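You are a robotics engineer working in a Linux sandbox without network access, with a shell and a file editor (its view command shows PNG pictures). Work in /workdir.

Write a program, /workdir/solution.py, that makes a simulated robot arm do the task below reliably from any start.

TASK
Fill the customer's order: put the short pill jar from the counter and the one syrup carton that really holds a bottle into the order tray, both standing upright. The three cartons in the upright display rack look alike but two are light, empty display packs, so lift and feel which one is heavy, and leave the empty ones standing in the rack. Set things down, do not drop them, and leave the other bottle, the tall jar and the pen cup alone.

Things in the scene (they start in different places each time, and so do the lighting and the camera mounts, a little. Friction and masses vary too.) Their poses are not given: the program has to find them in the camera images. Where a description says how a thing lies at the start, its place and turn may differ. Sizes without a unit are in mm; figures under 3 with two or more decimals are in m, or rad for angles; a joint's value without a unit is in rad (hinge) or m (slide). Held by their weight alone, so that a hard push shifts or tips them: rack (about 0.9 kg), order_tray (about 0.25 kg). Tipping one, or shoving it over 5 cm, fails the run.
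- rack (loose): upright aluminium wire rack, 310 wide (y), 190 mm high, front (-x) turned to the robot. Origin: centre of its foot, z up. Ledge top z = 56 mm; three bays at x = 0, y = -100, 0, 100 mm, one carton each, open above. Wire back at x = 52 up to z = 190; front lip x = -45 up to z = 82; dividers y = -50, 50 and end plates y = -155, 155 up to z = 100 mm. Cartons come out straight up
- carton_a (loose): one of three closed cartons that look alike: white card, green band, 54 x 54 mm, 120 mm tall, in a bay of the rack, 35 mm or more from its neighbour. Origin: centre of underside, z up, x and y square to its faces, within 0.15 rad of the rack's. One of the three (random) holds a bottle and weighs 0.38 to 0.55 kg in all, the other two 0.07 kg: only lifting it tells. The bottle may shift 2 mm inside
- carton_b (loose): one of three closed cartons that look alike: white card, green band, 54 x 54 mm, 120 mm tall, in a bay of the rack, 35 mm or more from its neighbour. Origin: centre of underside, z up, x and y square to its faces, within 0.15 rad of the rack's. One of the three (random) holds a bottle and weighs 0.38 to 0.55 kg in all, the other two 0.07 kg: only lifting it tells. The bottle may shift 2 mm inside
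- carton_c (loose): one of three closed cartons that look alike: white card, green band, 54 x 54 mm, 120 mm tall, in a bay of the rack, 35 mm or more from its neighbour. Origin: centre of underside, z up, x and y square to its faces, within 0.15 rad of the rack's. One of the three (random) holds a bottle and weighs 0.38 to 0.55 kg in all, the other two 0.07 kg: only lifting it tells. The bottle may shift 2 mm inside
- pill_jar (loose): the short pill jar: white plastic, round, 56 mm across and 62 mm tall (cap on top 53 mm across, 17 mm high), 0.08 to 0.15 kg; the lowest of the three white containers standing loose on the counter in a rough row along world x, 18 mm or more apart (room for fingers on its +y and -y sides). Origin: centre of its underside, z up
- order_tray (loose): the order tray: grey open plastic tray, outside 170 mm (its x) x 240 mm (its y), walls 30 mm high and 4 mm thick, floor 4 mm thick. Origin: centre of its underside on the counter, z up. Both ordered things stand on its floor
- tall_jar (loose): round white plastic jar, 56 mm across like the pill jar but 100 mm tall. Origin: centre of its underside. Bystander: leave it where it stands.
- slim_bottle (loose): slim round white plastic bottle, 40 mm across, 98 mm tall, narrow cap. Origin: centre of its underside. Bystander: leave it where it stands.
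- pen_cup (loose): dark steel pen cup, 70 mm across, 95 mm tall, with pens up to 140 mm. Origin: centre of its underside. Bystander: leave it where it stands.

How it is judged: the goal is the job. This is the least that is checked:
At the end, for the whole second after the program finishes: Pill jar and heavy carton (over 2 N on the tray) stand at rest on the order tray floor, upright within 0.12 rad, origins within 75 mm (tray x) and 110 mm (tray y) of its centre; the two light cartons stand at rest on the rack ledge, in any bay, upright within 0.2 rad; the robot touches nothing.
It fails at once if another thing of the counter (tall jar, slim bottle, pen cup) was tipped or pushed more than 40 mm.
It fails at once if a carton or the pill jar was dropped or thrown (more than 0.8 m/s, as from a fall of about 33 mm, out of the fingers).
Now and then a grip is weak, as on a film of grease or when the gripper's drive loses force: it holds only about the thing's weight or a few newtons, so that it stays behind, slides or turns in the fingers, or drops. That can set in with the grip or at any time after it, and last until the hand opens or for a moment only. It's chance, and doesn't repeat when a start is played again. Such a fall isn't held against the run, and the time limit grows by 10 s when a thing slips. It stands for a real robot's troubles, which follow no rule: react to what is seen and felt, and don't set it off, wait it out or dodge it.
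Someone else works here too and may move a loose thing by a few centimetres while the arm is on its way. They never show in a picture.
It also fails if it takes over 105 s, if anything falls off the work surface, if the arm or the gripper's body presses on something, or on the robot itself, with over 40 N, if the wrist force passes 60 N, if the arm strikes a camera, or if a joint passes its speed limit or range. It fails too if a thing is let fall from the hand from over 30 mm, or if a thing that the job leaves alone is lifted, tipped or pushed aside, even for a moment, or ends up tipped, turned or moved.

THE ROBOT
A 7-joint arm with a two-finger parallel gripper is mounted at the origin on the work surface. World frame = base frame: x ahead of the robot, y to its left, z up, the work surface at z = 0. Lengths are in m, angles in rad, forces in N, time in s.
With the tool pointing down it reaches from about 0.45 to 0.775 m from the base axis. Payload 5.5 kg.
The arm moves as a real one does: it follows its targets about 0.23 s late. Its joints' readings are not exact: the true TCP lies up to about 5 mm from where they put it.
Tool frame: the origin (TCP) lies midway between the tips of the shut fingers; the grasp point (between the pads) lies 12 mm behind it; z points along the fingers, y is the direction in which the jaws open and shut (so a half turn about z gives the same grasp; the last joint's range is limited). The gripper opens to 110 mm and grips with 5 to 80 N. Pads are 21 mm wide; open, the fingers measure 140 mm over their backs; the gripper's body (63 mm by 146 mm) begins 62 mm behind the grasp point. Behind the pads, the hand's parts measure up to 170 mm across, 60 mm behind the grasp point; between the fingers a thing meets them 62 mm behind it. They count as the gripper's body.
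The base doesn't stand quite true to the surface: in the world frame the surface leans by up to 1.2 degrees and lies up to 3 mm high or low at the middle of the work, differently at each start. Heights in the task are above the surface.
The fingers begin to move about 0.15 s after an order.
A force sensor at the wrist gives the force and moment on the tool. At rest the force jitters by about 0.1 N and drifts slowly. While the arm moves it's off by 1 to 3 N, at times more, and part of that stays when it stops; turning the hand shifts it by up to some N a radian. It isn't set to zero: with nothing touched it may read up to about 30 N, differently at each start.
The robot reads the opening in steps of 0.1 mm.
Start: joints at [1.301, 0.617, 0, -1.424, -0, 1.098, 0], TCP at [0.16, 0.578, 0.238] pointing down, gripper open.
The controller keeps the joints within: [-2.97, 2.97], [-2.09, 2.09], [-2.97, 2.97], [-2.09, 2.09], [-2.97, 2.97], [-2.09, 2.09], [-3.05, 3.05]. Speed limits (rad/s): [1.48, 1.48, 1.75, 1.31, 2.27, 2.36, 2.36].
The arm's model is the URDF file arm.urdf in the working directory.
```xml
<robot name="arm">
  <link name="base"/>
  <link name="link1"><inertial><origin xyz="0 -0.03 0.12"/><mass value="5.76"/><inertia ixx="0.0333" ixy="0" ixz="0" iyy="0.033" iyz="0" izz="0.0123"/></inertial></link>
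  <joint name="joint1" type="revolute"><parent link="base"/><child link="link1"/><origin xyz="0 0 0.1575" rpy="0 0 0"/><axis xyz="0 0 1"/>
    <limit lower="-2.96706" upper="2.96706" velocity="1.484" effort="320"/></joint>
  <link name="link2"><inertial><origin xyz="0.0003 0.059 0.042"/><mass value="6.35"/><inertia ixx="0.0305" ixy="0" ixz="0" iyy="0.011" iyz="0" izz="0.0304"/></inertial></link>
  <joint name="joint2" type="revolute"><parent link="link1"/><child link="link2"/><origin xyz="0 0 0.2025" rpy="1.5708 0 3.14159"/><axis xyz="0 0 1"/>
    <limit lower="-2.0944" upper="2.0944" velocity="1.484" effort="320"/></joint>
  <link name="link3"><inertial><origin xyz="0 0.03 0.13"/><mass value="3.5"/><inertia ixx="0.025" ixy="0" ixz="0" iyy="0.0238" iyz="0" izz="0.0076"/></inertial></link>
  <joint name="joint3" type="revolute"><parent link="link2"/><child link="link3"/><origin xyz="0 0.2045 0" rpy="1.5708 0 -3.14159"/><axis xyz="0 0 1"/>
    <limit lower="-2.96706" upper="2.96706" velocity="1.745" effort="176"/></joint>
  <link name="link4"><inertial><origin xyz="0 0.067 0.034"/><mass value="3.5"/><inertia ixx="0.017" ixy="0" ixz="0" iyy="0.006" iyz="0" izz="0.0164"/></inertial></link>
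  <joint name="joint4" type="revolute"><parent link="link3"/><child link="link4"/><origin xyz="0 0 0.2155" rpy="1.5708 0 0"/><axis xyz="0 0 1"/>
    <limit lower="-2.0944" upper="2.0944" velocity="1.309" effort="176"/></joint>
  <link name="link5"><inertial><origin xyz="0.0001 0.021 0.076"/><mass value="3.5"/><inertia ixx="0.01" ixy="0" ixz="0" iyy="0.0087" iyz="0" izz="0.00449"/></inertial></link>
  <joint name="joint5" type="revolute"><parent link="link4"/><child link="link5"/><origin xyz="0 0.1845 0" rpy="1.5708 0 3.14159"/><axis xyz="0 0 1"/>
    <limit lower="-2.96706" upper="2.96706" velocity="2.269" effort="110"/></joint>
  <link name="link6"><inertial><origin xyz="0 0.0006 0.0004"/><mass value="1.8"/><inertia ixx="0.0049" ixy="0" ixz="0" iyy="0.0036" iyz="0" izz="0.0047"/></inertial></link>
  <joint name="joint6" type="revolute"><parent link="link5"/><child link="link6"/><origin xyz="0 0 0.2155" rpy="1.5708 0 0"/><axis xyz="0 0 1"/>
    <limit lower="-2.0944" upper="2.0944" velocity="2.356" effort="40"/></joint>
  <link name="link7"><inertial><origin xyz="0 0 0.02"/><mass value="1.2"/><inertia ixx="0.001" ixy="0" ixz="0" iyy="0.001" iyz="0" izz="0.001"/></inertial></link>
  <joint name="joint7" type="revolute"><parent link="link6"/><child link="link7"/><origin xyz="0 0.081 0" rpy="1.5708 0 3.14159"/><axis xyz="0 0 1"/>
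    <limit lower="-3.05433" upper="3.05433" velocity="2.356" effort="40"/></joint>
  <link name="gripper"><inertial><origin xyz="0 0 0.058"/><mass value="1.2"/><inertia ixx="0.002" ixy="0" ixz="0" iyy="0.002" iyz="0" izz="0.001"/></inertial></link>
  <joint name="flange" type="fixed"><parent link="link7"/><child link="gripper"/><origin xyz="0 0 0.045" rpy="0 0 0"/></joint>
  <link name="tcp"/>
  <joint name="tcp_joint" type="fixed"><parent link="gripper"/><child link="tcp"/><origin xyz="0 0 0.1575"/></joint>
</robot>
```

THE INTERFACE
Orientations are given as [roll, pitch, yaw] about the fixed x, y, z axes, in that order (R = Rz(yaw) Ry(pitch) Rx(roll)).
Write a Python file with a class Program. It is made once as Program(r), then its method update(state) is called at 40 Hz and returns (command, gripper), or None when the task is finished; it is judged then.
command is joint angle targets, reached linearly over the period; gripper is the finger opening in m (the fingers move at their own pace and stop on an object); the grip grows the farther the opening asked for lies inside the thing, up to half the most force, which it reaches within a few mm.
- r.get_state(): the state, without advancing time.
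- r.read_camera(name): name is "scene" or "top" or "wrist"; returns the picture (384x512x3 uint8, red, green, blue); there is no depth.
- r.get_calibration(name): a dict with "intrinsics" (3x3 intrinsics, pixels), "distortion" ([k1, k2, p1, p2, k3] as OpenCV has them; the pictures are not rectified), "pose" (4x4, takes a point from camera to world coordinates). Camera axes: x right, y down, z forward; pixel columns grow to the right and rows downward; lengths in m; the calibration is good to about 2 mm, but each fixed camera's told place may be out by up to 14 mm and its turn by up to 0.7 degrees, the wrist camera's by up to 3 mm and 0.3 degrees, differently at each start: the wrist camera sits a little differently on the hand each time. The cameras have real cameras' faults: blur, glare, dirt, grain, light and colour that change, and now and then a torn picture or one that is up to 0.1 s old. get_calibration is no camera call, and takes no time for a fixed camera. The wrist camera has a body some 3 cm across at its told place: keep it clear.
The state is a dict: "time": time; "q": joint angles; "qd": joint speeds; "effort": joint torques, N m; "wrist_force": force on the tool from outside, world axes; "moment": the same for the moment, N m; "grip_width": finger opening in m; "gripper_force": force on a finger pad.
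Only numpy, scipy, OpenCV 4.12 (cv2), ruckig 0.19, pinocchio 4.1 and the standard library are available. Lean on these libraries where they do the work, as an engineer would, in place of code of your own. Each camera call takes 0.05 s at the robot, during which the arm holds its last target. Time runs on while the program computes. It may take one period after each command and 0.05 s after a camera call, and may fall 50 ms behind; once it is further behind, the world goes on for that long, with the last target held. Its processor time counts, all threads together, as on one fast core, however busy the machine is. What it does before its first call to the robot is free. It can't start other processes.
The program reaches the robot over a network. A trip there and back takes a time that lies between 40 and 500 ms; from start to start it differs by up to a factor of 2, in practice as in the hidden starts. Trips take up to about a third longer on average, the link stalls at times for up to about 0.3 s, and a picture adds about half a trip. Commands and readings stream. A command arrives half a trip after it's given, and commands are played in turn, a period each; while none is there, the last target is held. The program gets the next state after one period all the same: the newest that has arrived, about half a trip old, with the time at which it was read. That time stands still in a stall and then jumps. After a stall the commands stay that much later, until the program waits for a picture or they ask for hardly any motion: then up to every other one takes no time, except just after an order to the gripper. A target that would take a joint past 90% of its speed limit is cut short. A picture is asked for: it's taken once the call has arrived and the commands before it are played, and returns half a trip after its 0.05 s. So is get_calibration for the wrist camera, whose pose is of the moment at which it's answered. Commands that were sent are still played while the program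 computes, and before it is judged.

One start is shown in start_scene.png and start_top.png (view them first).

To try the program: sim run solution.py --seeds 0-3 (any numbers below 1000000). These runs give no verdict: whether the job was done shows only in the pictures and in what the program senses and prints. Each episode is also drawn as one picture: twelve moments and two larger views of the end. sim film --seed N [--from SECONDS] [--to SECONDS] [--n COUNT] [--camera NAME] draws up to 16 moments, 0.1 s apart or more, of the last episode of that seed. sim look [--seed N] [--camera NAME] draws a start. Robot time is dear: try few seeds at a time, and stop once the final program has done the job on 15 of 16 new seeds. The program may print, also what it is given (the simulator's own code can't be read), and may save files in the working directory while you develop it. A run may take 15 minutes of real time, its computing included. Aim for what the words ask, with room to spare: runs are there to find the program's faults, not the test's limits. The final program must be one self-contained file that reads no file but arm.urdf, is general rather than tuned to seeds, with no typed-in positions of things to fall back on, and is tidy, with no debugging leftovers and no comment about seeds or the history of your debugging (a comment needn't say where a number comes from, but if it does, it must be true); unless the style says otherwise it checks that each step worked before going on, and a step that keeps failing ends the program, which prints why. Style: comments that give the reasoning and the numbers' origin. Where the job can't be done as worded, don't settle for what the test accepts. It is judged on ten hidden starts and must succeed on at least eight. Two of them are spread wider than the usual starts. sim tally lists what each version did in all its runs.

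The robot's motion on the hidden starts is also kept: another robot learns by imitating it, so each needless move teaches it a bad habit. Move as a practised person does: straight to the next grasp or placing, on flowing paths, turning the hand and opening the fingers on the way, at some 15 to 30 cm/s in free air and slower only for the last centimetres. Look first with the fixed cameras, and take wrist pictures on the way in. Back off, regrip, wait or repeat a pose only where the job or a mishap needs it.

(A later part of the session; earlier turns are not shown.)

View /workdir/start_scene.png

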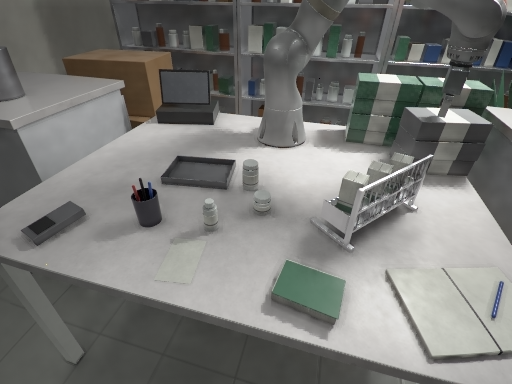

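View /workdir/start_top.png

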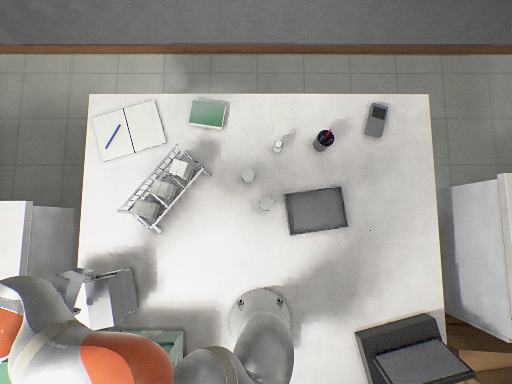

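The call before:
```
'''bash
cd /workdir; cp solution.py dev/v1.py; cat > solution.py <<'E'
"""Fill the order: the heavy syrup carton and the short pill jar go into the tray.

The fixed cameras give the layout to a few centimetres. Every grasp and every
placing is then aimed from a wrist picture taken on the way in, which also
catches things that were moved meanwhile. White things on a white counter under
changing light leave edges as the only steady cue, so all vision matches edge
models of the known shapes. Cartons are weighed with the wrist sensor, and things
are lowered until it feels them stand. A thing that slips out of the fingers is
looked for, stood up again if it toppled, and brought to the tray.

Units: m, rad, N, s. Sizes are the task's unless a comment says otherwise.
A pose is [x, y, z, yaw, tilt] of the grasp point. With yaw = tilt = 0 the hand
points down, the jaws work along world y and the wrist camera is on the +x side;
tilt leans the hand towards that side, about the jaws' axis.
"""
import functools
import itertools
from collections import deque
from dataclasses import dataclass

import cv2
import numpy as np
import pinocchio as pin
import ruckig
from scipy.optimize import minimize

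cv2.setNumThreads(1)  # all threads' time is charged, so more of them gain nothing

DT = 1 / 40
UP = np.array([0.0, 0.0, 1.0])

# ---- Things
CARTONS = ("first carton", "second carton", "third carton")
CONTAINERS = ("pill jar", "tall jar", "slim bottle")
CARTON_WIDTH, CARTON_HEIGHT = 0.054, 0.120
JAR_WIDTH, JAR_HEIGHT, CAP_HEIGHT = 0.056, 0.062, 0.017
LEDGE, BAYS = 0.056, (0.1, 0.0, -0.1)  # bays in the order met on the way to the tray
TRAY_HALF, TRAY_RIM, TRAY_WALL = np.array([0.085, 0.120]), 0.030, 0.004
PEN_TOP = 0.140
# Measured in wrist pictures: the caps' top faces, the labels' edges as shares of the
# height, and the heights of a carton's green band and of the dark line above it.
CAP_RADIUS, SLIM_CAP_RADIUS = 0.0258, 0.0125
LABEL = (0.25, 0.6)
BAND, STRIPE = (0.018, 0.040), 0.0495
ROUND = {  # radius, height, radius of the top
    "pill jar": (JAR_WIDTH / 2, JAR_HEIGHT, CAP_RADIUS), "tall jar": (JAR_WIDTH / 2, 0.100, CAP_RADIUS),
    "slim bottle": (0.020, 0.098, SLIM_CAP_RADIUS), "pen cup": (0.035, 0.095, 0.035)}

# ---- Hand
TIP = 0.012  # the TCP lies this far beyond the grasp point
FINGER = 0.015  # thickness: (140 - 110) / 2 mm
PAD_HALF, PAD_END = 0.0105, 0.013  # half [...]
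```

            found.append((*view.fit(flat, q, b), np.pi / 2))
    found = [f for f in found if abs(f[1][2] - near[2]) < 0.035]
    if found and thing.is_carton:
        _, p, a, _ = max(found, key=first)
        for lean in np.pi / 2 + np.array([-0.3, -0.15, 0.15, 0.3]):
            score, q, b = view.fit(turned(side, rot_y(lean)), p, a)
            found.append((score - 0.02, q, b, lean))  # flat is likelier
    return [f for f in found if f[0] > MATCH]


def find_tray(view, near, yaw, reach):
    """The tray, by its rim."""
    # With the rim's inner edge in the model, that edge cannot pass for the outer one.
    model = np.vstack([tray_rim(20), rectangle(*(TRAY_HALF - TRAY_WALL), TRAY_RIM, 8)])
    rough = view.search(tray_rim(12), grid(near, reach, 0.005), yaw + np.arange(-0.36, 0.37, 0.06), 4.0, 2, 0.012)
    options = []
    for _, p, a in rough:
        ray = p + TRAY_RIM * UP - view.eye
        places = np.vstack([grid(p + dz * ray / ray[2], 0.006, 0.002) for dz in (-0.008, -0.004, 0, 0.004, 0.008)])
        options += view.search(model, places, a + np.linspace(-0.04, 0.04, 5), None)
    found = view.fit(model, *max(options, key=first)[1:])
    return [found] if found[0] > MATCH else []


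# ======================================================================= Arm and paths

def turn_of(pose):
    return rot_z(pose[3]) @ rot_y(pose[4])


def raised(pose, rise):
    return pose + [0, 0, rise, 0, 0]


def at_z(pose, z):
    return raised(pose, z - pose[2])


class Path:
    """Straight legs between poses, with rounded corners, by arc length."""

    METRIC = np.array([1, 1, 1, 0.2, 0.2])  # a radian counts as 0.2 m: 1.4 rad/s at full speed

    def __init__(self, poses, rounding=0.05):
        corners = [poses[0]]
        for pose in poses[1:]:
            if np.linalg.norm((pose - corners[-1]) * self.METRIC) > 1e-5:
                corners.append(pose)
        legs = np.linalg.norm(np.diff(corners, axis=0) * self.METRIC, axis=1)
        u = np.linspace(0, 1, 60)[:, None]
        points = [corners[0]]
        for i in range(1, len(corners) - 1):  # a leg between two corners gives each a half
            before = min(rounding / legs[i - 1], 1.0 if i == 1 else 0.5)
            after = min(rounding / legs[i], 1.0 if i == len(corners) - 2 else 0.5)
            points.append(corners[i] + (1 - u) ** 2 * before * (corners[i - 1] - corners[i])
                          + u ** 2 * after * (corners[i + 1] - corners[i]))
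        self.points = np.vstack(points + [poses[-1]])
        self.s = np.r_[0, np.cumsum(np.linalg.norm(np.diff(self.points, axis=0) * self.METRIC, axis=1))]
        self.length = self.s[-1]

    def at(self, s):
        return np.stack([np.interp(s, self.s, column) for column in self.points.T], axis=-1)

    def samples(self, step=0.025):
        return self.at(np.linspace(0, self.length, int(self.length / step) + 2))


class Arm:
    """Kinematics of the grasp point. Joint 3 is kept at zero: the elbow stays up."""

    def __init__(self):
        self.model = pin.buildModelFromUrdf("arm.urdf")
        tcp = self.model.frames[self.model.getFrameId("tcp")]
        grasp = tcp.placement * pin.SE3(np.diag([-1.0, 1.0, -1.0]), -TIP * UP)
        self.frame = self.model.addFrame(pin.Frame("grasp", tcp.parentJoint, grasp, pin.OP_FRAME))
        self.data = self.model.createData()

    def hand(self, q):
        """The hand's frame (4x4): origin at the grasp point, z back along the fingers."""
        pin.framesForwardKinematics(self.model, self.data, q)
        return self.data.oMf[self.frame].homogeneous

    def pose(self, q):
        hand = self.hand(q)
        return np.r_[hand[:3, 3], bearing(hand[:3, 0]), np.arcsin(-hand[2, 0])]

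    def solve(self, q, pose, rounds=2):
        """Newton steps from q towards a pose; returns the joints and the error before the last."""
        goal = turn_of(pose)
        for _ in range(rounds):
            now = self.hand(q)
            error = np.r_[pose[:3] - now[:3, 3], pin.log3(goal @ now[:3, :3].T), -q[2]]
            J = np.vstack([pin.computeFrameJacobian(self.model, self.data, q, self.frame,
                                                    pin.LOCAL_WORLD_ALIGNED), np.eye(7)[2]])
            q = q + np.linalg.solve(J.T @ J + 1e-6 * np.eye(7), J.T @ error)
        return q, np.linalg.norm(error)

    def follow(self, q, path):
        """Joints along a path, or None if it nears a limit or straightens the wrist
        (joint 6 at zero is singular)."""
        joints = []
        for pose in path.samples():
            q, error = self.solve(q, pose, 3)
            if error > 1e-3 or q[5] < 0.2 or np.any(np.abs(q) > self.model.upperPositionLimit - 0.03):
                return None
            joints.append(q)
        return np.array(joints)

    def reaches(self, pose, rise):
        """Whether the hand can come straight down to a pose from rise above it."""
        for p in (pose, raised(pose, rise)):
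            # From the URDF: the wrist is 0.2715 behind the grasp point, and from 0.412
            # (elbow at its limit) to 0.82 from the shoulder, which is 0.36 high.
            if not 0.425 < np.linalg.norm(p[:3] + 0.2715 * turn_of(p)[:, 2] - 0.36 * UP) < 0.805:
                return False
        spin = bearing(pose) - pose[3]
        if abs(spin) > 2.8:
            return False
        if pose[4] == 0:
            return True
        q = np.array([bearing(pose), 0.6, 0, -1.4, 0, np.pi - 2.0, spin])  # mid reach, pointing down
        start = np.r_[self.hand(q)[:3, 3], pose[3], 0]
        return self.follow(q, Path([start, raised(pose, rise), pose], 0.01)) is not None


def box_points(x, y, z, step=0.02):
    """Points on the edges of a box that spans the ranges x, y, z."""
    axes = [np.linspace(a, b, int(np.ceil(abs(b - a) / step)) + 1) for a, b in (x, y, z)]
    points = np.array(list(itertools.product(*axes)))
    return points[sum(np.isin(points[:, i], axes[i][[0, -1]]) for i in range(3)) >= 2]


def finger_points(opening, top):
    return [box_points((-PAD_HALF, PAD_HALF), (side * opening / 2, side * (opening / 2 + FINGER)),
                       (-PAD_END, top), 0.025) for side in (-1, 1)]


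@functools.cache
def hand_points(opening):
    """The parts of the hand that could meet something, in the hand's frame."""
    return np.vstack([
        *finger_points(opening, 0.03),
        box_points((-0.0315, 0.0315), (-0.085, 0.085), (0.06, 0.06)),
        box_points((-0.0315, 0.0315), (-0.073, 0.073), (0.13, 0.13), 0.05),
        box_points((0.058, 0.094), (-0.018, 0.018), (0.107, 0.143), 0.04),  # about the camera's told place
        arc(0.07, 0.19, 8)[:, :3], arc(0.09, 0.27, 8)[:, :3]])  # an allowance for the arm's wrist


def placed(poses, points):
    """The hand's points in the world, for each pose."""
    return np.array([pose[:3] + points @ turn_of(pose).T for pose in poses], np.float32)


def clearances(world, blocks):
    """Least gap between each set of world points and each block. A block is a rounded
    upright prism: x, y, yaw, half length, half width, radius, top."""
    x, y, yaw, hx, hy, radius, top = np.array(blocks, np.float32).T[:, :, None]
    dx, dy = world[:, None, :, 0] - x, world[:, None, :, 1] - y
    u = np.maximum(np.abs(dx * np.cos(yaw) + dy * np.sin(yaw)) - hx, 0)
    v = np.maximum(np.abs(dy * np.cos(yaw) - dx * np.sin(yaw)) - hy, 0)
    return np.maximum(np.sqrt(u * u + v * v) - radius, world[:, None, :, 2] - top).min(axis=2)


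# ======================================================================= The job

@dataclass(eq=False)
class Thing:
    name: str
    place: np.ndarray  # its origin: the centre of the underside
    yaw: float
    lean: float = 0.0  # of its axis towards its +x: about pi / 2 when it has toppled
    weight: float = 0.0
    close_up: bool = False  # measured by the wrist camera, not only by the fixed ones
    lost: bool = False  # it has to be looked for; place is a guess

    @property
    def is_carton(self):
        return self.name in CARTONS

    @property
    def in_rack(self):
        return self.is_carton and not self.lean and self.place[2] > 0.6 * LEDGE

    @property
    def size(self):
        """Width and height of a thing to be picked up."""
        return (CARTON_WIDTH, CARTON_HEIGHT) if self.is_carton else (JAR_WIDTH, JAR_HEIGHT)

    @property
    def turn(self):
        return rot_z(self.yaw) @ rot_y(self.lean)

    @property
    def middle(self):
        return self.place + self.size[1] / 2 * self.turn[:, 2]

    def lies(self, middle, yaw, lean):
        self.yaw, self.lean = yaw, lean
        self.place = middle - self.size[1] / 2 * self.turn[:, 2]

    def outline(self):
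        """World points on the edges of a thing to be picked up."""
        h, height = self.size[0] / 2, self.size[1]
        points = box_points((-h, h), (-h, h), (0, height), 0.03) if self.is_carton else \
            np.vstack([arc(h, z, 12)[:, :3] for z in (0, height)])
        return self.place + points @ self.turn.T

    def blocks(self):
        """What it takes up, as blocks for clearances()."""
        if self.lean:
            width, height = self.size
            parts = [(height / 2, 0, height / 2, width / 2, 0, self.outline()[:, 2].max() - self.place[2])]
        elif self.name == "rack":  # wire back, front lip, end plates and dividers
            parts = [(0.052, 0, 0, 0.155, 0.006, 0.19), (-0.045, 0, 0, 0.155, 0.002, 0.082)]
            parts += [(0, y, 0.05, 0, 0.002, 0.1) for y in (-0.155, -0.05, 0.05, 0.155)]
        elif self.name == "tray":
            hx, hy = TRAY_HALF - TRAY_WALL / 2
            parts = [(x, 0, 0, hy, TRAY_WALL / 2, TRAY_RIM) for x in (-hx, hx)]
            parts += [(0, y, hx, 0, TRAY_WALL / 2, TRAY_RIM) for y in (-hy, hy)]
        elif self.is_carton:
            parts = [(0, 0, CARTON_WIDTH / 2, CARTON_WIDTH / 2, 0, CARTON_HEIGHT)]
        elif self.name == "pen cup":  # the pens lean out a little
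            parts = [(0, 0, 0, 0, ROUND[self.name][0] + 0.01, PEN_TOP)]
        else:
            parts = [(0, 0, 0, 0, *ROUND[self.name][:2])]
        doubt = 0.0 if self.close_up else 0.008  # two of the top camera's pixels
        return [(*(self.place + rot_z(self.yaw) @ [x, y, 0])[:2], self.yaw, hx, hy, radius + doubt,
                 self.place[2] + top) for x, y, hx, hy, radius, top in parts]


@dataclass
class Load:
    """How the held thing sits in the hand's frame, and how it is gripped."""
    thing: Thing
    points: np.ndarray
    foot: np.ndarray
    upright: float  # the hand's tilt at which the thing stands upright
    slack: float  # the opening at which the pads would just touch it
    force: float = FIRM
    ordered: float = 0.0  # when that force was ordered
    slid: float = 0.0


class Program:
    """The steps are generators: they yield one (joint targets, opening) per period."""

    def __init__(self, r):
        self.r, self.arm = r, Arm()
        self.state, self.recent = None, deque(maxlen=80)
        self.q = self.pose = self.opening = None  # as last ordered
        self.lens, self.mount, self.mount_checked = None, None, False
        self.things, self.load, self.delivered = {}, None, []
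        self.shifts, self.far_error = [], np.zeros(3)
        self.script = self.run()

    def update(self, state):
        self.state = state
        if not self.recent or state["time"] > self.recent[-1]["time"]:  # time stands still in a stall
            self.recent.append(state)
        if self.load:
            self.meter_grip()
        try:
            return next(self.script, None)
        except Failure as why:
            print(f"Stopped: {why}.")
            return None

    # ---- Feeling

    def latest(self, count):
        return list(self.recent)[-count:]

    def upward(self, count):
        """The upward force on the hand: the median of the latest readings."""
        return float(np.median([s["wrist_force"][2] for s in self.latest(count)]))

    def where(self, state):
        return self.arm.hand(state["q"])[:3, 3]

    def behind(self):
        """How far the hand still is from where it was sent."""
        return np.linalg.norm(self.where(self.state) - self.pose[:3])

    def dropped(self):
        return self.load is not None and all(s["gripper_force"] < 0.15 for s in self.latest(5))

    def grip(self, force):
        """Order a grip force, by how far inside the held thing the opening is asked for."""
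        self.load.force, self.load.ordered = force, self.state["time"]
        self.opening = self.load.slack - (SQUEEZE if force == FIRM else force / GRIP_STIFFNESS)

    def ease_grip(self):
        if self.state["gripper_force"] > FIRM - 2:  # the jar may have slid on to its narrower cap
            self.load.slack = self.state["grip_width"] + GIVE
        self.grip(max(EASY, EASY_PER_WEIGHT * self.load.thing.weight))

    def meter_grip(self):
        """Once an order has had time to act, correct it by the force on the pads."""
        load, felt, width = self.load, self.state["gripper_force"], self.state["grip_width"]
        if load.force < FIRM and self.state["time"] > load.ordered + 0.5 and abs(felt - load.force) > 2.5:
            # The bound keeps a weak drive from being answered with a deep squeeze,
            # which would turn into a firm grip when the drive comes back.
            load.slack = width + GIVE if felt > FIRM - 2 else \
                max(self.opening + felt / GRIP_STIFFNESS, width - GIVE / 3)
            self.grip(load.force)

    # ---- Moving

    def hold(self, done, patience=2.0):
        """Stand still until done(), or for at most patience seconds; returns done()."""
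        for _ in range(int(patience / DT)):
            if done():
                return True
            yield self.q, self.opening
        return done()

    def move(self, path, speed, slow_for=0.0, slow_speed=SLOW, stop=None):
        """Flow along a path, its last slow_for metres at slow_speed. If stop() turns
        true on the way, brake on the path and return True."""
        if path.length < 1e-4:
            return False
        joints = self.arm.follow(self.q, path)
        if joints is None:
            raise Mishap("the arm cannot reach there")
        per_metre = np.abs(np.diff(joints, axis=0)).max(0) * (len(joints) - 1) / path.length
        speed = min(speed, 0.65 / np.max(per_metre / self.arm.model.velocityLimit))  # 65% of any joint's limit
        slow_speed = min(speed, slow_speed)
        stages = [(path.length, 0.0, slow_speed if slow_for else speed)]
        if 0 < slow_for < path.length - 0.005:
            stages.insert(0, (path.length - slow_for, slow_speed, speed))
        timing, now, step = ruckig.Ruckig(1, DT), ruckig.InputParameter(1), ruckig.OutputParameter(1)
        now.max_acceleration, now.max_jerk = [ACCELERATION], [JERK]
        stopped = False
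        for end, end_speed, top_speed in stages:
            now.target_position, now.target_velocity, now.max_velocity = [end], [end_speed], [top_speed]
            result = ruckig.Result.Working
            while result == ruckig.Result.Working:
                if not stopped and stop and stop():
                    stopped = True
                    now.control_interface, now.target_velocity = ruckig.ControlInterface.Velocity, [0.0]
                result = timing.update(now, step)
                step.pass_to_input(now)
                self.pose, before = path.at(step.new_position[0]), self.q
                self.q, _ = self.arm.solve(before, self.pose)
                yield self.q + LEAD * (self.q - before) / DT, self.opening
            if stopped:
                break
        return stopped

    def blocks(self, without=None):
        held = self.load and self.load.thing
        return [b for thing in self.things.values() if thing not in (without, held) for b in thing.blocks()]

    def body(self, opening):
        """Points of the hand and of what it holds."""
        return np.vstack([hand_points(opening), self.load.points]) if self.load else hand_points(opening)

    def travel(self, goal, least_rise=0.0, stop=None):
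        """Go to goal by the lowest arch that keeps clear of everything. An empty hand
        sets its opening on the way."""
        start, points, blocks = self.pose, self.body(OPEN), self.blocks()
        # Any container might have been moved, so always cross above their height.
        low = [max(p[2], OVER_JARS - (points @ turn_of(p).T)[:, 2].min()) for p in (start, goal)]
        low[0] = max(low[0], start[2] + least_rise)
        # The straight line must not pass nearer to the base than the arm can fold.
        middle = (start + goal) / 2
        bulge = min(0.46, level(start), level(goal)) / level(middle)
        middle[:2] *= bulge
        ends = clearances(placed([start, goal], points), blocks)

        def on_the_way():
            if not self.load and self.pose[2] > min(start[2] + 0.02, low[0] - 0.005):
                self.opening = OPEN
            return stop and stop()

        rises = itertools.product(np.arange(0, 0.19, 0.03), np.arange(0, 0.14, 0.045))
        for out, back in sorted(rises, key=lambda h: h[0] + 2 * h[1]):
            vias = [at_z(start, low[0] + out), at_z(goal, low[1] + back)]
            if bulge > 1.01:
                vias.insert(1, at_z(middle, (vias[0][2] + vias[1][2]) / 2))
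            path = Path([start, *vias, goal])
            samples = path.samples()
            # What is already near at either end must be left behind, not grazed.
            near = [gap - 0.003 + 0.25 * level(samples - end)[:, None] for gap, end in zip(ends, (start, goal))]
            clear = np.all(clearances(placed(samples, points), blocks) >= np.minimum(MARGIN, np.minimum(*near)))
            if clear and self.arm.follow(self.q, path) is not None:
                # Short hops have tight corners.
                return (yield from self.move(path, FAST if path.length > 0.2 else APPROACH, stop=on_the_way))
        raise Mishap("there is no clear way")

    def descend(self, goal, slow_for, slow_speed, limit):
        """Swing in over goal and go down to it, unless the hand is pushed up by more than
        limit. Returns the height at which that happened, or None."""
        free, touch = self.upward(6), None

        def stop():
            nonlocal touch
            if touch is None and self.upward(3) - free > limit:
                touch = self.where(self.recent[-2])[2]
            return touch is not None or self.dropped()

        corner = at_z(goal, max(goal[2], self.pose[2] - 0.012))
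        if not (yield from self.move(Path([self.pose, corner, goal], 0.035), APPROACH, slow_for, slow_speed, stop)):
            # The next order takes a trip and more to act, by when the arm has arrived.
            yield from self.hold(lambda: stop() or self.behind() < 0.003)
        return touch

    def roomiest(self, poses, costs, points, blocks, enough, rise):
        """The reachable pose with the most room; with enough of it, the cost decides.
        Costs are in metres of room."""
        world = placed(poses, points)
        around = world[:, :, :2].mean(axis=(0, 1))
        room = clearances(world, [b for b in blocks if level(np.array(b[:2]) - around) < 0.4]
                          + [(*around, 0, 0, 0, 0, -1)]).min(axis=1)
        # The hand's own points come first; they must also stay off the counter.
        room = np.minimum(room, world[:, :len(hand_points(OPEN)), 2].min(axis=1))
        for i in np.argsort(np.array(costs) - np.minimum(room, enough)):
            if room[i] < -0.008:  # more than the blocks' allowances
                break
            if self.arm.reaches(poses[i], rise):
                return poses[i]
        raise Mishap("the hand has no room or reach there")

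    # ---- Looking

    def fixed_view(self, name):
        calibration = self.r.get_calibration(name)
        return View(self.r.read_camera(name), calibration, calibration["pose"], 0.6)

    def wrist_view(self, within=0.003):
        """Readings are a trip old by the time the picture is taken; in that time the last
        3 mm of a move shrink to under one."""
        yield from self.hold(lambda: self.behind() < within)
        picture = self.r.read_camera("wrist")
        state = self.r.get_state()
        view = WristView(picture, self.lens, self.arm.hand(state["q"]), self.mount, state["grip_width"])
        if not self.mount_checked and not self.load and (error := view.mount_error()) is not None:
            view.eye += view.turn @ error
            self.mount[:3, 3] += error
            self.mount_checked = True
        view.hide_body()
        if not self.load:
            view.hide_fingers()
        return view

    def look(self, sight, within=0.003):
        """What sight(view) returns, or None; a spoilt picture gets two more chances."""
        for _ in range(3):
            found = sight((yield from self.wrist_view(within)))
            if found is not None:
                return found
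        return None

    def viewpoint(self, place, yaw, z, back=0.015):
        """Looking down on a place, set back so that the fingers do not hide it."""
        pose = np.r_[(place - back * rot_z(yaw)[:, 0])[:2], z, yaw, 0]
        rise = z + 0.2715 - 0.36  # of the wrist over the shoulder, as in Arm.reaches
        pose[:2] *= np.clip(level(pose), *np.sqrt(np.array([0.435, 0.795]) ** 2 - rise ** 2)) / level(pose)
        return pose

    def measured(self, thing, place, yaw):
        """Take over a wrist measurement. Things seen only from afar are corrected by the
        top camera's error, taken as the median of all first measurements' shifts."""
        if not thing.close_up:
            self.shifts.append(place - thing.place + self.far_error)
            error = np.median(self.shifts, axis=0) * [1, 1, 0]
            error *= 0.02 / max(level(error), 0.02)  # more than this is likelier a thing moved
            for other in self.things.values():
                if not other.close_up:
                    other.place = other.place + error - self.far_error
            self.far_error = error
        thing.place, thing.yaw, thing.close_up = place, yaw, True

    def sight_thing(self, view, thing):
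        """Update a thing about to be picked up; returns it, or None if it is not seen."""
        if thing.lean:
            found = find_lying(view, thing, thing.middle, 0.04)
            if found:
                thing.lies(*max(found, key=first)[1:])
            return thing if found else None
        return self.sight_carton(view, thing) if thing.is_carton else self.sight_containers(view)

    def sight_carton(self, view, carton):
        """A carton in the rack also shows where the rack and the other cartons are."""
        found = find_cartons(view, carton.place, 0.06)
        if not found:
            return None
        rack = self.things["rack"]
        # If the rack was moved by half a bay two may be as near: an end bay's is the outer.
        outward = np.sign(BAYS[CARTONS.index(carton.name)]) * rot_z(rack.yaw)[:, 1]
        _, place, yaw = min(found, key=lambda f: level(f[1] - carton.place) - outward @ f[1] - 0.1 * f[0])
        group = [t for t in self.things.values() if t is rack or t.in_rack] if carton.in_rack else []
        offsets = [t.place - carton.place for t in group]
        self.measured(carton, place, carton.yaw + wrap(yaw - carton.yaw, np.pi / 2))
        for thing, offset in zip(group, offsets):
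            thing.place, thing.close_up = place + offset, True
        return carton

    def sight_containers(self, view):
        """Update the pill jar and its neighbours. The cap's apparent size gives its height,
        which confirms that it is the short jar."""
        jar, tall = self.things["pill jar"], self.things["tall jar"]
        found = {name: find_round(view, name, self.things[name].place, 0.065 if name == jar.name else 0.03)
                 for name in CONTAINERS}
        if max(map(first, found[jar.name]), default=0) < 0.55:
            found[tall.name] += find_round(view, tall.name, jar.place, 0.065)
        # Neighbours are often half hidden, so they count only by what they exceed MATCH.
        places = share_out({name: [(0.0, None)] + [(f[0] - (0 if name == jar.name else MATCH), f[1]) for f in fs]
                            for name, fs in found.items()})
        best = {name: max(fs, key=first, default=(0, None)) for name, fs in found.items()}
        score, place = best[tall.name][:2]
        if score > max(MATCH, best[jar.name][0]) and level(place - jar.place) < min(0.04, level(place - tall.place)):
            jar.place, jar.close_up = tall.place, False
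            tall.place, tall.close_up = place, True
            raise Mishap("that one is the tall jar")
        for name, place in places.items():
            self.measured(self.things[name], place, 0.0)
        return jar if jar.name in places else None

    def sight_tray(self, view):
        """Update the tray, and what stands in it; returns it, or None if it is not seen."""
        tray = self.things["tray"]
        if self.load:
            view.hide_fingers()
            view.hide(self.load.points)
        found = find_tray(view, tray.place, tray.yaw, 0.07)
        if not found:
            return None
        _, place, yaw = found[0]
        # Once something has been set down its height is known by touch. Until then it
        # cannot be further out than the counter's lean allows.
        z = tray.place[2] if self.delivered else np.clip(place[2], -0.01, 0.01)
        place = place + (z - place[2]) * (place - view.eye) / (place - view.eye)[2]
        if level(place - tray.place) > 0.012:  # moved, not just measured anew
            for thing in self.delivered:
                thing.place = place + rot_z(yaw - tray.yaw) @ (thing.place - tray.place)
                thing.yaw += yaw - tray.yaw
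        self.measured(tray, place, yaw)
        return tray

    def sight_slide(self, view):
        """How far a thing grasped from above has slid down between the fingers, from
        where its top shows; None if that is unclear."""
        load = self.load
        model = carton_in_hand() if load.thing.is_carton else jar_in_hand()
        top = load.foot + (load.slid + load.thing.size[1]) * UP
        # Sliding down and lying further forward look much alike, but the second is
        # known from the look before the grasp.
        steps = np.array(list(itertools.product(np.linspace(-0.002, 0.002, 5), np.linspace(-0.002, 0.002, 5),
                                                np.arange(-0.036, 0.016, 0.001))))
        places = view.origin + (top + steps) @ view.turn.T
        best = view.match(model, places, view.turn, 1.2).argmax()
        # The hand shades the top, so its lines are fainter than in other views.
        return -steps[best, 2] if view.quality(model, places[best], view.turn) > 0.6 * MATCH else None

    def sightings(self, view, thing, near, reach):
        """(quality, place, yaw) for a thing standing on the counter or in the tray."""
        if thing.is_carton:
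            return find_cartons(view, near * [1, 1, 0], reach)
        return find_round(view, thing.name, near * [1, 1, 0], reach)

    def search(self, thing):
        """Look from higher up for a thing that fell or is not where it was: first where it
        should be, then around there."""
        guess = thing.middle * [1, 1, 0]
        others = [t for t in self.things.values() if t is not thing and t.name not in ("rack", "tray")]
        for offset in ((0, 0), (0, -0.2), (-0.17, 0), (0, 0.2), (0.17, 0), (0, 0)):
            place = guess + rot_z(bearing(guess)) @ [*offset, 0]
            yield from self.travel(self.viewpoint(place, bearing(place), 0.29, 0.0))
            view = yield from self.wrist_view()
            found = [(*f, 0.0) for f in self.sightings(view, thing, place, 0.17)]
            found += find_lying(view, thing, place + thing.size[0] / 2 * UP, 0.17)
            if thing.is_carton and level(place - self.things["rack"].place) < 0.25:
                found += [(*f, 0.0) for f in find_cartons(view, place + LEDGE * UP, 0.12)]
            found = [f for f in found if f[0] > MATCH and all(level(f[1] - t.place) > 0.045 for t in others)]
            if found:
                _, place, yaw, lean = max(found, key=first)
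                thing.place, thing.lean, thing.close_up, thing.lost = place, 0.0, True, False
                thing.yaw = self.things["rack"].yaw + wrap(yaw - self.things["rack"].yaw, np.pi / 2)
                if lean:
                    thing.lies(place, yaw, lean)
                if level(place - self.things["tray"].place) < 0.22:  # its walls will matter
                    self.sight_tray(view)
                return
        raise Failure(f"the {thing.name} is nowhere to be seen")

    # ---- Handling

    def grasp_pose(self, thing):
        """The grasp with most room for the hand and least turning."""
        if thing.in_rack:  # the jaws only fit along the row
            return np.r_[thing.place + CARTON_GRIP * UP, thing.yaw, 0]
        poses, costs = [], []
        if thing.lean:
            # Leaning towards the thing's top, the hand will lean the other way once the
            # thing is upright. The carton's end must stay short of the palm.
            point = thing.place + (0.08 if thing.is_carton else 0.033) * thing.turn[:, 2]
            lifts = (0.004, 0.014) if thing.is_carton else (0.0, 0.006)
            for side, tilt, lift in itertools.product((1, -1), np.arange(0.35, 1.0, 0.15), lifts):
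                yaw = bearing(point) + wrap(thing.yaw + (side < 0) * np.pi - bearing(point), 2 * np.pi)
                poses.append(np.r_[point + lift * UP, yaw, side * tilt])
                costs.append(0.01 * abs(tilt - 0.8) + 0.2 * lift + 0.001 * abs(yaw - bearing(point)))
        else:
            point = thing.place + (CARTON_GRIP if thing.is_carton else JAR_GRIP) * UP
            square = bearing(point) + wrap(thing.yaw - bearing(point), np.pi / 2)
            yaws = square + np.pi / 2 * np.arange(-1, 2) if thing.is_carton else np.arange(-1.6, 1.61, 0.1)
            # Leaning is only for what the upright hand cannot reach.
            upright = self.arm.reaches(np.r_[point, square, 0], 0.1)
            for yaw, tilt in itertools.product(yaws, (0,) if upright else (-0.3, 0.3, -0.6, 0.6)):
                poses.append(np.r_[point, yaw, tilt])
                costs.append(0.004 * abs(yaw - self.pose[3]) + 0.01 * abs(tilt))
        return self.roomiest(poses, costs, hand_points(OPEN), self.blocks(thing), 0.015, 0.1)

    def grasp(self, thing):
        """Come in over a thing, look, go down and close on it. Returns the upward force
        on the empty hand there."""
        # The fingertips pass 28 mm over the wire back, or over the jars.
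        height = max(thing.outline()[:, 2].max() + 0.055, OVER_JARS + PAD_END + (0.05 if thing.lean else 0))
        # The hand starts just above a stack of boxes, so its first move begins upwards.
        yield from self.travel(self.viewpoint(thing.middle, self.grasp_pose(thing)[3], height),
                               least_rise=0.0 if self.shifts else 0.03)
        if not (yield from self.look(lambda view: self.sight_thing(view, thing))):
            thing.lost = True
            raise Mishap(f"the {thing.name} is not where it was")
        pose = self.grasp_pose(thing)
        if pose[4] or abs(pose[3] - self.pose[3]) > 0.7:  # too much of a turn to make on the way down
            yield from self.travel(raised(pose, 0.1))
        if (yield from self.descend(pose, 0.015, SLOW, 2 * TOUCH)) is not None:
            raise Mishap(f"the hand met something on its way down to the {thing.name}")
        self.opening, since = thing.size[0] - SQUEEZE, self.state["time"]
        closed = yield from self.hold(lambda: all(s["gripper_force"] > 0.3 for s in self.latest(3)), 1.5)
        yield from self.hold(lambda: np.ptp([s["grip_width"] for s in self.latest(2)]) < 0.0003, 0.5)
        if not closed or abs(self.state["grip_width"] - thing.size[0]) > 0.005:
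            yield from self.release()
            raise Mishap(f"the fingers did not close squarely on the {thing.name}")
        turn = turn_of(pose)
        axis = turn.T @ thing.turn[:, 2]
        self.load = Load(thing, (thing.outline() - pose[:3]) @ turn, (thing.place - pose[:3]) @ turn,
                         round(-np.arctan2(axis[0], axis[2]), 6), self.state["grip_width"] + GIVE)
        # The arm is at rest while the fingers close, before they touch.
        free = [s for s in self.recent if s["time"] >= since and s["grip_width"] > OPEN - 0.004]
        return np.median([s["wrist_force"][2] for s in free[-6:] or self.latest(1)])

    def release(self):
        self.opening, self.load = LET_GO, None
        if not (yield from self.hold(lambda: self.state["grip_width"] > JAR_WIDTH + 0.003)):
            raise Failure("the fingers do not open")

    def weigh(self, carton):
        """Lift a carton a little. A heavy one is kept in the hand, a light one put back."""
        if carton.lost:
            yield from self.search(carton)
        free = yield from self.grasp(carton)
        rest = self.pose
        self.grip(16.0)  # several times what the heaviest needs, yet safe to set down with
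        yield from self.move(Path([rest, raised(rest, TEST_LIFT)]), APPROACH)
        # A heavy carton that stays behind in a weak grip would feel light: see that it rose.
        slid = yield from self.look(self.sight_slide, 0.01)
        since = self.r.get_state()["time"]
        yield from self.hold(lambda: self.state["time"] > since + 0.12 and self.behind() < 0.0005)
        weight, rose = free - self.upward(5), slid is not None and slid < 0.005
        sure = rose and (abs(weight - HEAVY) > UNSURE or carton.weight != 0)
        if rose:
            carton.weight = (weight + (carton.weight or weight)) / 2
            print(f"The {carton.name} weighs {weight:.1f} N.")
        if sure and carton.weight > HEAVY:
            self.grip(FIRM)
            return True
        self.ease_grip()
        # Back to where it stood; less far, by no more than was seen, if it slid.
        back = raised(rest, np.clip((slid or 0) - 0.004, 0.0, TEST_LIFT))
        yield from self.descend(back, 0.0, SLOW, max(weight, 0) + TOUCH)
        yield from self.release()
        if not sure:
            raise Mishap(f"the {carton.name}'s weight is unclear" if rose else f"the {carton.name} slid")
        return False

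    def spot(self):
        """The hand's pose for standing the held thing in the tray: the carton at the end
        away from the jars, and the jar 124 mm from it, where the hand fits beside it."""
        load, tray = self.load, self.things["tray"]
        near_end = np.sign((self.things["tall jar"].place - tray.place) @ rot_z(tray.yaw)[:, 1])
        wish = near_end * (-0.066 if load.thing.is_carton else 0.058)
        turns = np.arange(-3, 4) * np.pi / 4 if load.upright else (0, -0.4, 0.4, -0.8, 0.8, -1.57, 1.57)
        poses, costs = [], []
        for x, y, turn in itertools.product((0, -0.02, 0.02, -0.04, 0.04), (1, 1.15, 0.75, 0, -1), turns):
            pose = np.r_[tray.place + rot_z(tray.yaw) @ [x, y * wish, TRAY_WALL], tray.yaw + turn, load.upright]
            pose[:3] -= turn_of(pose) @ load.foot
            poses.append(pose)
            # The carton should be square to the tray, and leave the jar its place.
            costs.append(0.1 * abs(x) + 0.005 * abs(y - 1) + 0.003 * abs(pose[3] - self.pose[3])
                         + load.thing.is_carton * (0.01 * abs(y - 1) + 0.006 * abs(turn)))
        return self.roomiest(poses, costs, self.body(LET_GO), self.blocks(), 0.008, OVER_JARS)

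    def check_held(self, state):
        """If the fingers are empty, note where the thing left them and ask for another try."""
        if self.dropped():
            load, thing = self.load, self.load.thing
            below = self.where(state) + turn_of(self.pose) @ load.foot
            if level(below - thing.place) > 0.01 or below[2] - thing.place[2] > 0.07:  # else it just stayed behind
                thing.place, thing.lean, thing.lost = below * [1, 1, 0], 0.0, True
            yield from self.release()
            raise Mishap(f"the {thing.name} slipped out of the fingers")

    def deliver(self):
        """Carry the held thing to the tray and stand it there."""
        load, thing, tray = self.load, self.load.thing, self.things["tray"]

        def last_held():
            return next((s for s in reversed(self.recent) if s["gripper_force"] > 0.15), self.recent[0])

        self.grip(FIRM)
        yield from self.travel(raised(self.spot(), OVER_JARS - TRAY_WALL), stop=self.dropped)
        yield from self.check_held(last_held())
        self.ease_grip()
        view = yield from self.wrist_view()
        if not load.upright and (slid := self.sight_slide(view)) is not None:
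            load.points, load.foot = (p - (slid - load.slid) * UP for p in (load.points, load.foot))
            load.slid = slid
        # A leaning hand's camera may face away from the tray; then the last sighting serves.
        if not (self.sight_tray(view) or load.upright or (yield from self.look(self.sight_tray))):
            raise Mishap("the wrist camera does not show the tray")
        # The floor's height is known to 9 mm from pictures and to 4 mm once felt; a
        # thing picked up lying sits less surely in the hand.
        doubt = (0.005 if self.delivered else 0.009) + (0.006 if load.upright else 0)
        pose, beyond = self.spot(), doubt + 0.008
        touch = yield from self.descend(raised(pose, -beyond), doubt + beyond, CREEP, TOUCH)
        yield from self.check_held(last_held())
        if touch is not None and touch > pose[2] + doubt + 0.009:
            yield from self.move(Path([self.pose, at_z(self.pose, pose[2] + OVER_JARS)]), APPROACH, stop=self.dropped)
            yield from self.check_held(last_held())
            raise Mishap(f"the {thing.name} met something above the tray's floor")
        thing.place = pose[:3] + turn_of(pose) @ load.foot
        thing.yaw, thing.lean = pose[3], 0.0
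        if touch is not None and not load.upright:
            thing.place[2] += touch - pose[2]
            tray.place[2] = thing.place[2] - TRAY_WALL
        yield from self.release()
        # In a weak grip it meets the floor without force; then only a look can tell.
        if touch is None:
            thing.lost = True
            raise Mishap(f"the {thing.name} was not felt to stand")

    def in_tray(self, thing):
        tray = self.things["tray"]
        offset = (thing.place - tray.place) @ rot_z(tray.yaw)
        return not thing.lean and np.all(np.abs(offset[:2]) < TRAY_HALF - 0.02)

    def bring(self, thing):
        """Get a thing into the tray, from wherever it is now."""
        if thing.lost:
            yield from self.search(thing)
        if self.load or not self.in_tray(thing):
            if not self.load:
                yield from self.grasp(thing)
            yield from self.deliver()
        self.delivered.append(thing)

    def missing(self):
        """Rise clear of the tray and look: which of the delivered things do not stand in it?"""
        tray = self.things["tray"]
        yield from self.travel(self.viewpoint(tray.place, self.pose[3], 0.25, 0.025))
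        unseen = list(self.delivered)

        def sight(view):
            unseen[:] = [t for t in unseen if not self.sightings(view, t, t.place, 0.02)]
            return None if unseen else True

        yield from self.look(sight)
        return unseen

    def attempt(self, step, *args):
        """Run a step; after a mishap, run it again from how things are then."""
        for _ in range(5):
            try:
                return (yield from step(*args))
            except Mishap as what:
                why = str(what)
                print(f"Mishap: {why}.")
        raise Failure(f"after five tries, {why}")

    def begin(self):
        layout = survey(self.fixed_view("top"), self.fixed_view("scene"))
        self.things = {name: Thing(name, *found) for name, found in layout.items()}
        yield self.q, self.opening

    def run(self):
        self.q, self.opening = self.state["q"].copy(), self.state["grip_width"]
        self.pose = self.arm.pose(self.q)
        self.lens = self.r.get_calibration("wrist")
        self.mount = np.linalg.inv(self.arm.hand(self.q)) @ self.lens["pose"]
        yield from self.attempt(self.begin)

        # If all three feel light, one was misjudged: go back along the row.
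        for name in CARTONS + CARTONS[1::-1]:
            carton = self.things[name]
            carton.weight = 0.0
            if (yield from self.attempt(self.weigh, carton)):
                break
        else:
            raise Failure("no carton is heavy")

        wanted = [carton, self.things["pill jar"]]
        for _ in range(3):
            for thing in wanted:
                yield from self.attempt(self.bring, thing)
            wanted = yield from self.attempt(self.missing)
            for thing in wanted:
                print(f"Mishap: the {thing.name} does not stand where it was put.")
                self.delivered.remove(thing)
                thing.lost = True
            if not wanted:
                print("The order is in the tray.")
                return
        raise Failure("the order cannot be confirmed in the tray")
E
cat > dev/hook2.py <<'E'

_V=True
def _wrapf(n):
    f=globals()[n]
    def g(*a,**k):
        t0=_tm.process_time(); r=f(*a,**k)
        near=next(x for x in a if isinstance(x,np.ndarray))
        if _V: print(" ",n,a[1] if isinstance(a[1],str) else "",[(round(x[0],2),np.round((x[1]-near)*1000).astype(int),*[round(float(y),2) for y in x[2:]]) for x in sorted(r,key=lambda x:-x[0])[:3]],"%dms"%((_tm.process_time()-t0)*1000))
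        return r
    globals()[n]=g
for _n in ("find_cartons","find_round","find_lying","find_tray"): _wrapf(_n)
_P2=Program
class Program(_P2):
    def sight_slide(s,v):
        r=super().sight_slide(v)
        if r is None or abs(r)>.0025: print("  slide",r)
        return r
    def descend(s,goal,a,b,c):
        r=yield from super().descend(goal,a,b,c)
        if r is not None or b==CREEP: print("  touch",None if r is None else round((r-goal[2]-(a+.008)/2)*1000,1),goal,"grip %.1f"%s.state["gripper_force"])
        return r
    def grasp(s,t):
        r=yield from super().grasp(t)
        if not t.in_rack: print("  grasped",s.pose,s.state["grip_width"])
        return r
E
sed -i 's/held=p.held.name if getattr(p,"held",None) else None,load=getattr(p,"load",None)/held=p.load.thing.name if p.load else None,load=(p.load.points,p.load.foot,p.load.slid) if p.load else None/; s/mount=getattr(p,"mount",np.eye(4)).copy()/mount=p.mount.copy()/' dev/hook.py
cat > dev/go.sh <<'E'
cd /workdir; cat solution.py $2 dev/hook.py dev/hook2.py > dev/run.py; sim run dev/run.py --seeds $1 | grep -v "drawn" | sed 's/(forces smoothed.*limit)//'
E
bash dev/go.sh 16-19
```

```text
seed 16: ran (28.57 s, 0.58 s of it while the program computed)
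  peaks : {'wrist_N': 21.5, 'joint_speed': 0.37}; upsets: ['pill_jar was moved 20 mm at 4.7 s']
  printed:
    log 14
    3.19   find_cartons  [(0.71, ([ 4, 14,  2]), 1.26)] 57ms
    5.93 The first carton weighs 0.6 N.
    8.35   find_cartons  [(0.72, ([-1,  1,  1]), 1.19)] 59ms
    11.22 The second carton weighs 4.5 N.
    14.55   find_tray  [(0.74, ([11, -3,  1]), 0.04)] 27ms
    16.41   touch 6.3 [ 0.4695 -0.3674  0.0782  0.0405  0.    ] grip 6.6
    19.11   find_round pill jar [(0.62, ([17, -4,  2]), 0.0), (0.62, ([17, -4,  2]), 0.0), (0.55, ([21, -5, 10]), 0.0)] 48ms
    19.11   find_round tall jar [] 5ms
    19.11   find_round slim bottle [(0.65, ([ 0,  2, -1]), 0.0), (0.36, ([-5, 11, -2]), 0.0)] 15ms
    21.24   grasped [ 0.5287  0.0031  0.046  -0.1     0.    ] 0.055340999999999994
    23.23   slide -0.004000000000000038
    23.23   find_tray  [(0.48, ([1, 6, 6]), 0.04)] 34ms
    25.12   touch 0.7 [ 0.4645 -0.2382  0.0385  0.0404  0.    ] grip 9.1
    26.90   find_cartons  [(0.76, ([-1,  1, 12]), 0.04)] 58ms
    26.90   find_round pill jar [(0.77, ([ 0, -1, 11]), 0.0), (0.77, ([ 0, -1, 11]), 0.0)] 35ms
    26.90 The order is in the tray.
seed 17: ran (34.74 s, 0.73 s of it while the program computed)
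  peaks : {'wrist_N': 24.85, 'joint_speed': 0.61}
  printed:
    log 13
    3.12   find_cartons  [(0.79, ([ 8, -8,  5]), 1.04)] 63ms
    6.09 The first carton weighs 0.8 N.
    8.67   find_cartons  [(0.74, ([12, -2,  0]), 1.18)] 67ms
    11.49 The second carton weighs 1.0 N.
    13.99   find_cartons  [(0.7, ([-8, -2, -2]), 1.18)] 67ms
    16.98 The third carton weighs 4.9 N.
    19.77   find_tray  [(0.69, ([15, -9, -4]), 0.15)] 27ms
    21.84   touch 1.7 [ 0.5719 -0.4004  0.0715  0.1498  0.    ] grip 12.0
    24.81   find_round pill jar [(0.49, ([ 0,  4, -1]), 0.0)] 39ms
    24.81   find_round tall jar [] 12ms
    24.81   find_round slim bottle [] 7ms
    24.81   find_round tall jar [] 19ms
    26.88   grasped [0.4251 0.013  0.0434 0.1    0.    ] 0.055340999999999994
    29.13   slide -0.004000000000000038
    29.13   find_tray  [(0.52, ([-8, -1, -9]), 0.15)] 31ms
    31.20   touch 2.5 [ 0.5478 -0.2764  0.0283  0.1488  0.    ] grip 9.5
    33.02   find_cartons  [(0.76, ([ 1, -1,  1]), 0.15), (0.76, ([ 1, -1,  1]), 0.15), (0.59, ([0, 9, 1]), 0.15)] 67ms
    33.02   find_round pill jar [(0.78, ([ 1, -1,  4]), 0.0), (0.78, ([ 1, -1,  4]), 0.0)] 35ms
    33.02 The order is in the tray.
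seed 18: ran (35.46 s, 0.72 s of it while the program computed)
  peaks : {'wrist_N': 22.63, 'joint_speed': 0.41}; upsets: ['pill_jar was moved 35 mm at 19.5 s']
  printed:
    log 12
    3.25   find_cartons  [(0.67, ([-5,  3,  4]), 0.92)] 52ms
    6.32 The first carton weighs 0.9 N.
    8.93   find_cartons  [(0.61, ([ 2, -8,  0]), 1.09)] 51ms
    12.03 The second carton weighs 4.4 N.
    15.74   find_tray  [(0.7, ([ 4, -9, -5]), 0.01)] 27ms
    17.78   touch 7.3 [ 0.5431 -0.3422  0.0713  0.0135  0.    ] grip 6.2
    20.29   find_round pill jar [(0.47, ([35, 13,  5]), 0.0)] 35ms
    20.29   find_round tall jar [(0.52, ([ 5, -2,  4]), 0.0), (0.41, ([10, -7,  1]), 0.0)] 19ms
    20.29   find_round slim bottle [] 7ms
    20.29   find_round tall jar [(0.52, ([-51,  61,   4]), 0.0), (0.49, ([-44,  55,  -1]), 0.0)] 19ms
    22.59   grasped [ 0.6532 -0.0547  0.0487 -0.6     0.    ] 0.055340999999999994
    24.29 Mishap: the pill jar slipped out of the fingers.
    25.58   find_round pill jar [(0.5, ([0, 0, 1]), 0.0)] 35ms
    25.58   find_round tall jar [(0.44, ([10, -7, -3]), 0.0)] 15ms
    25.58   find_round slim bottle [] 7ms
    25.58   find_round tall jar [] 19ms
    27.72   grasped [ 0.6532 -0.0551  0.0496 -0.7     0.    ] 0.055212
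    29.52   slide -0.004000000000000038
    29.52   find_tray  [(0.49, ([ 6, -1, -4]), 0.03)] 35ms
    31.53   touch 4.3 [ 0.5469 -0.2193  0.0336 -0.7674  0.    ] grip 10.4
    33.67   find_cartons  [(0.88, ([ 0, -1,  7]), 0.01), (0.49, ([  0, -13,   8]), 0.02)] 69ms
    33.67   find_round pill jar [(0.8, ([0, 0, 7]), 0.0), (0.8, ([-1,  0,  7]), 0.0), (0.42, ([  5, -11,  10]), 0.0)] 27ms
    33.67 The order is in the tray.
seed 19: ran (24.32 s, 0.57 s of it while the program computed)
  peaks : {'wrist_N': 19.57, 'joint_speed': 0.62}
  printed:
    log 11
    3.43   find_cartons  [(0.67, ([-6, -9,  4]), 1.06)] 59ms
    6.19 The first carton weighs 4.2 N.
    9.71   find_tray  [(0.73, ([ -3, -11,  -6]), 0.08)] 27ms
    11.78   touch 2.0 [ 0.389  -0.3516  0.0699  0.0751  0.    ] grip 7.6
    14.47   find_round pill jar [(0.61, ([1, 1, 1]), 0.0)] 43ms
    14.47   find_round tall jar [] 8ms
    14.47   find_round slim bottle [] 15ms
    16.51   grasped [ 0.6872 -0.1318  0.045   0.1     0.    ] 0.055340999999999994
    18.93   slide -0.0030000000000000374
    18.93   find_tray  [(0.46, ([-2,  2,  0]), 0.06)] 31ms
    20.80   touch 2.4 [ 0.3785 -0.2257  0.0279  0.0586  0.    ] grip 9.2
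    22.62   find_cartons  [(0.82, ([ 1, -1,  0]), 0.07), (0.82, ([ 1, -1,  0]), 0.07)] 75ms
    22.62   find_round pill jar [(0.81, ([ 0, -1,  3]), 0.0), (0.81, ([ 0, -1,  3]), 0.0)] 31ms
    22.62 The order is in the tray.
4 run
```

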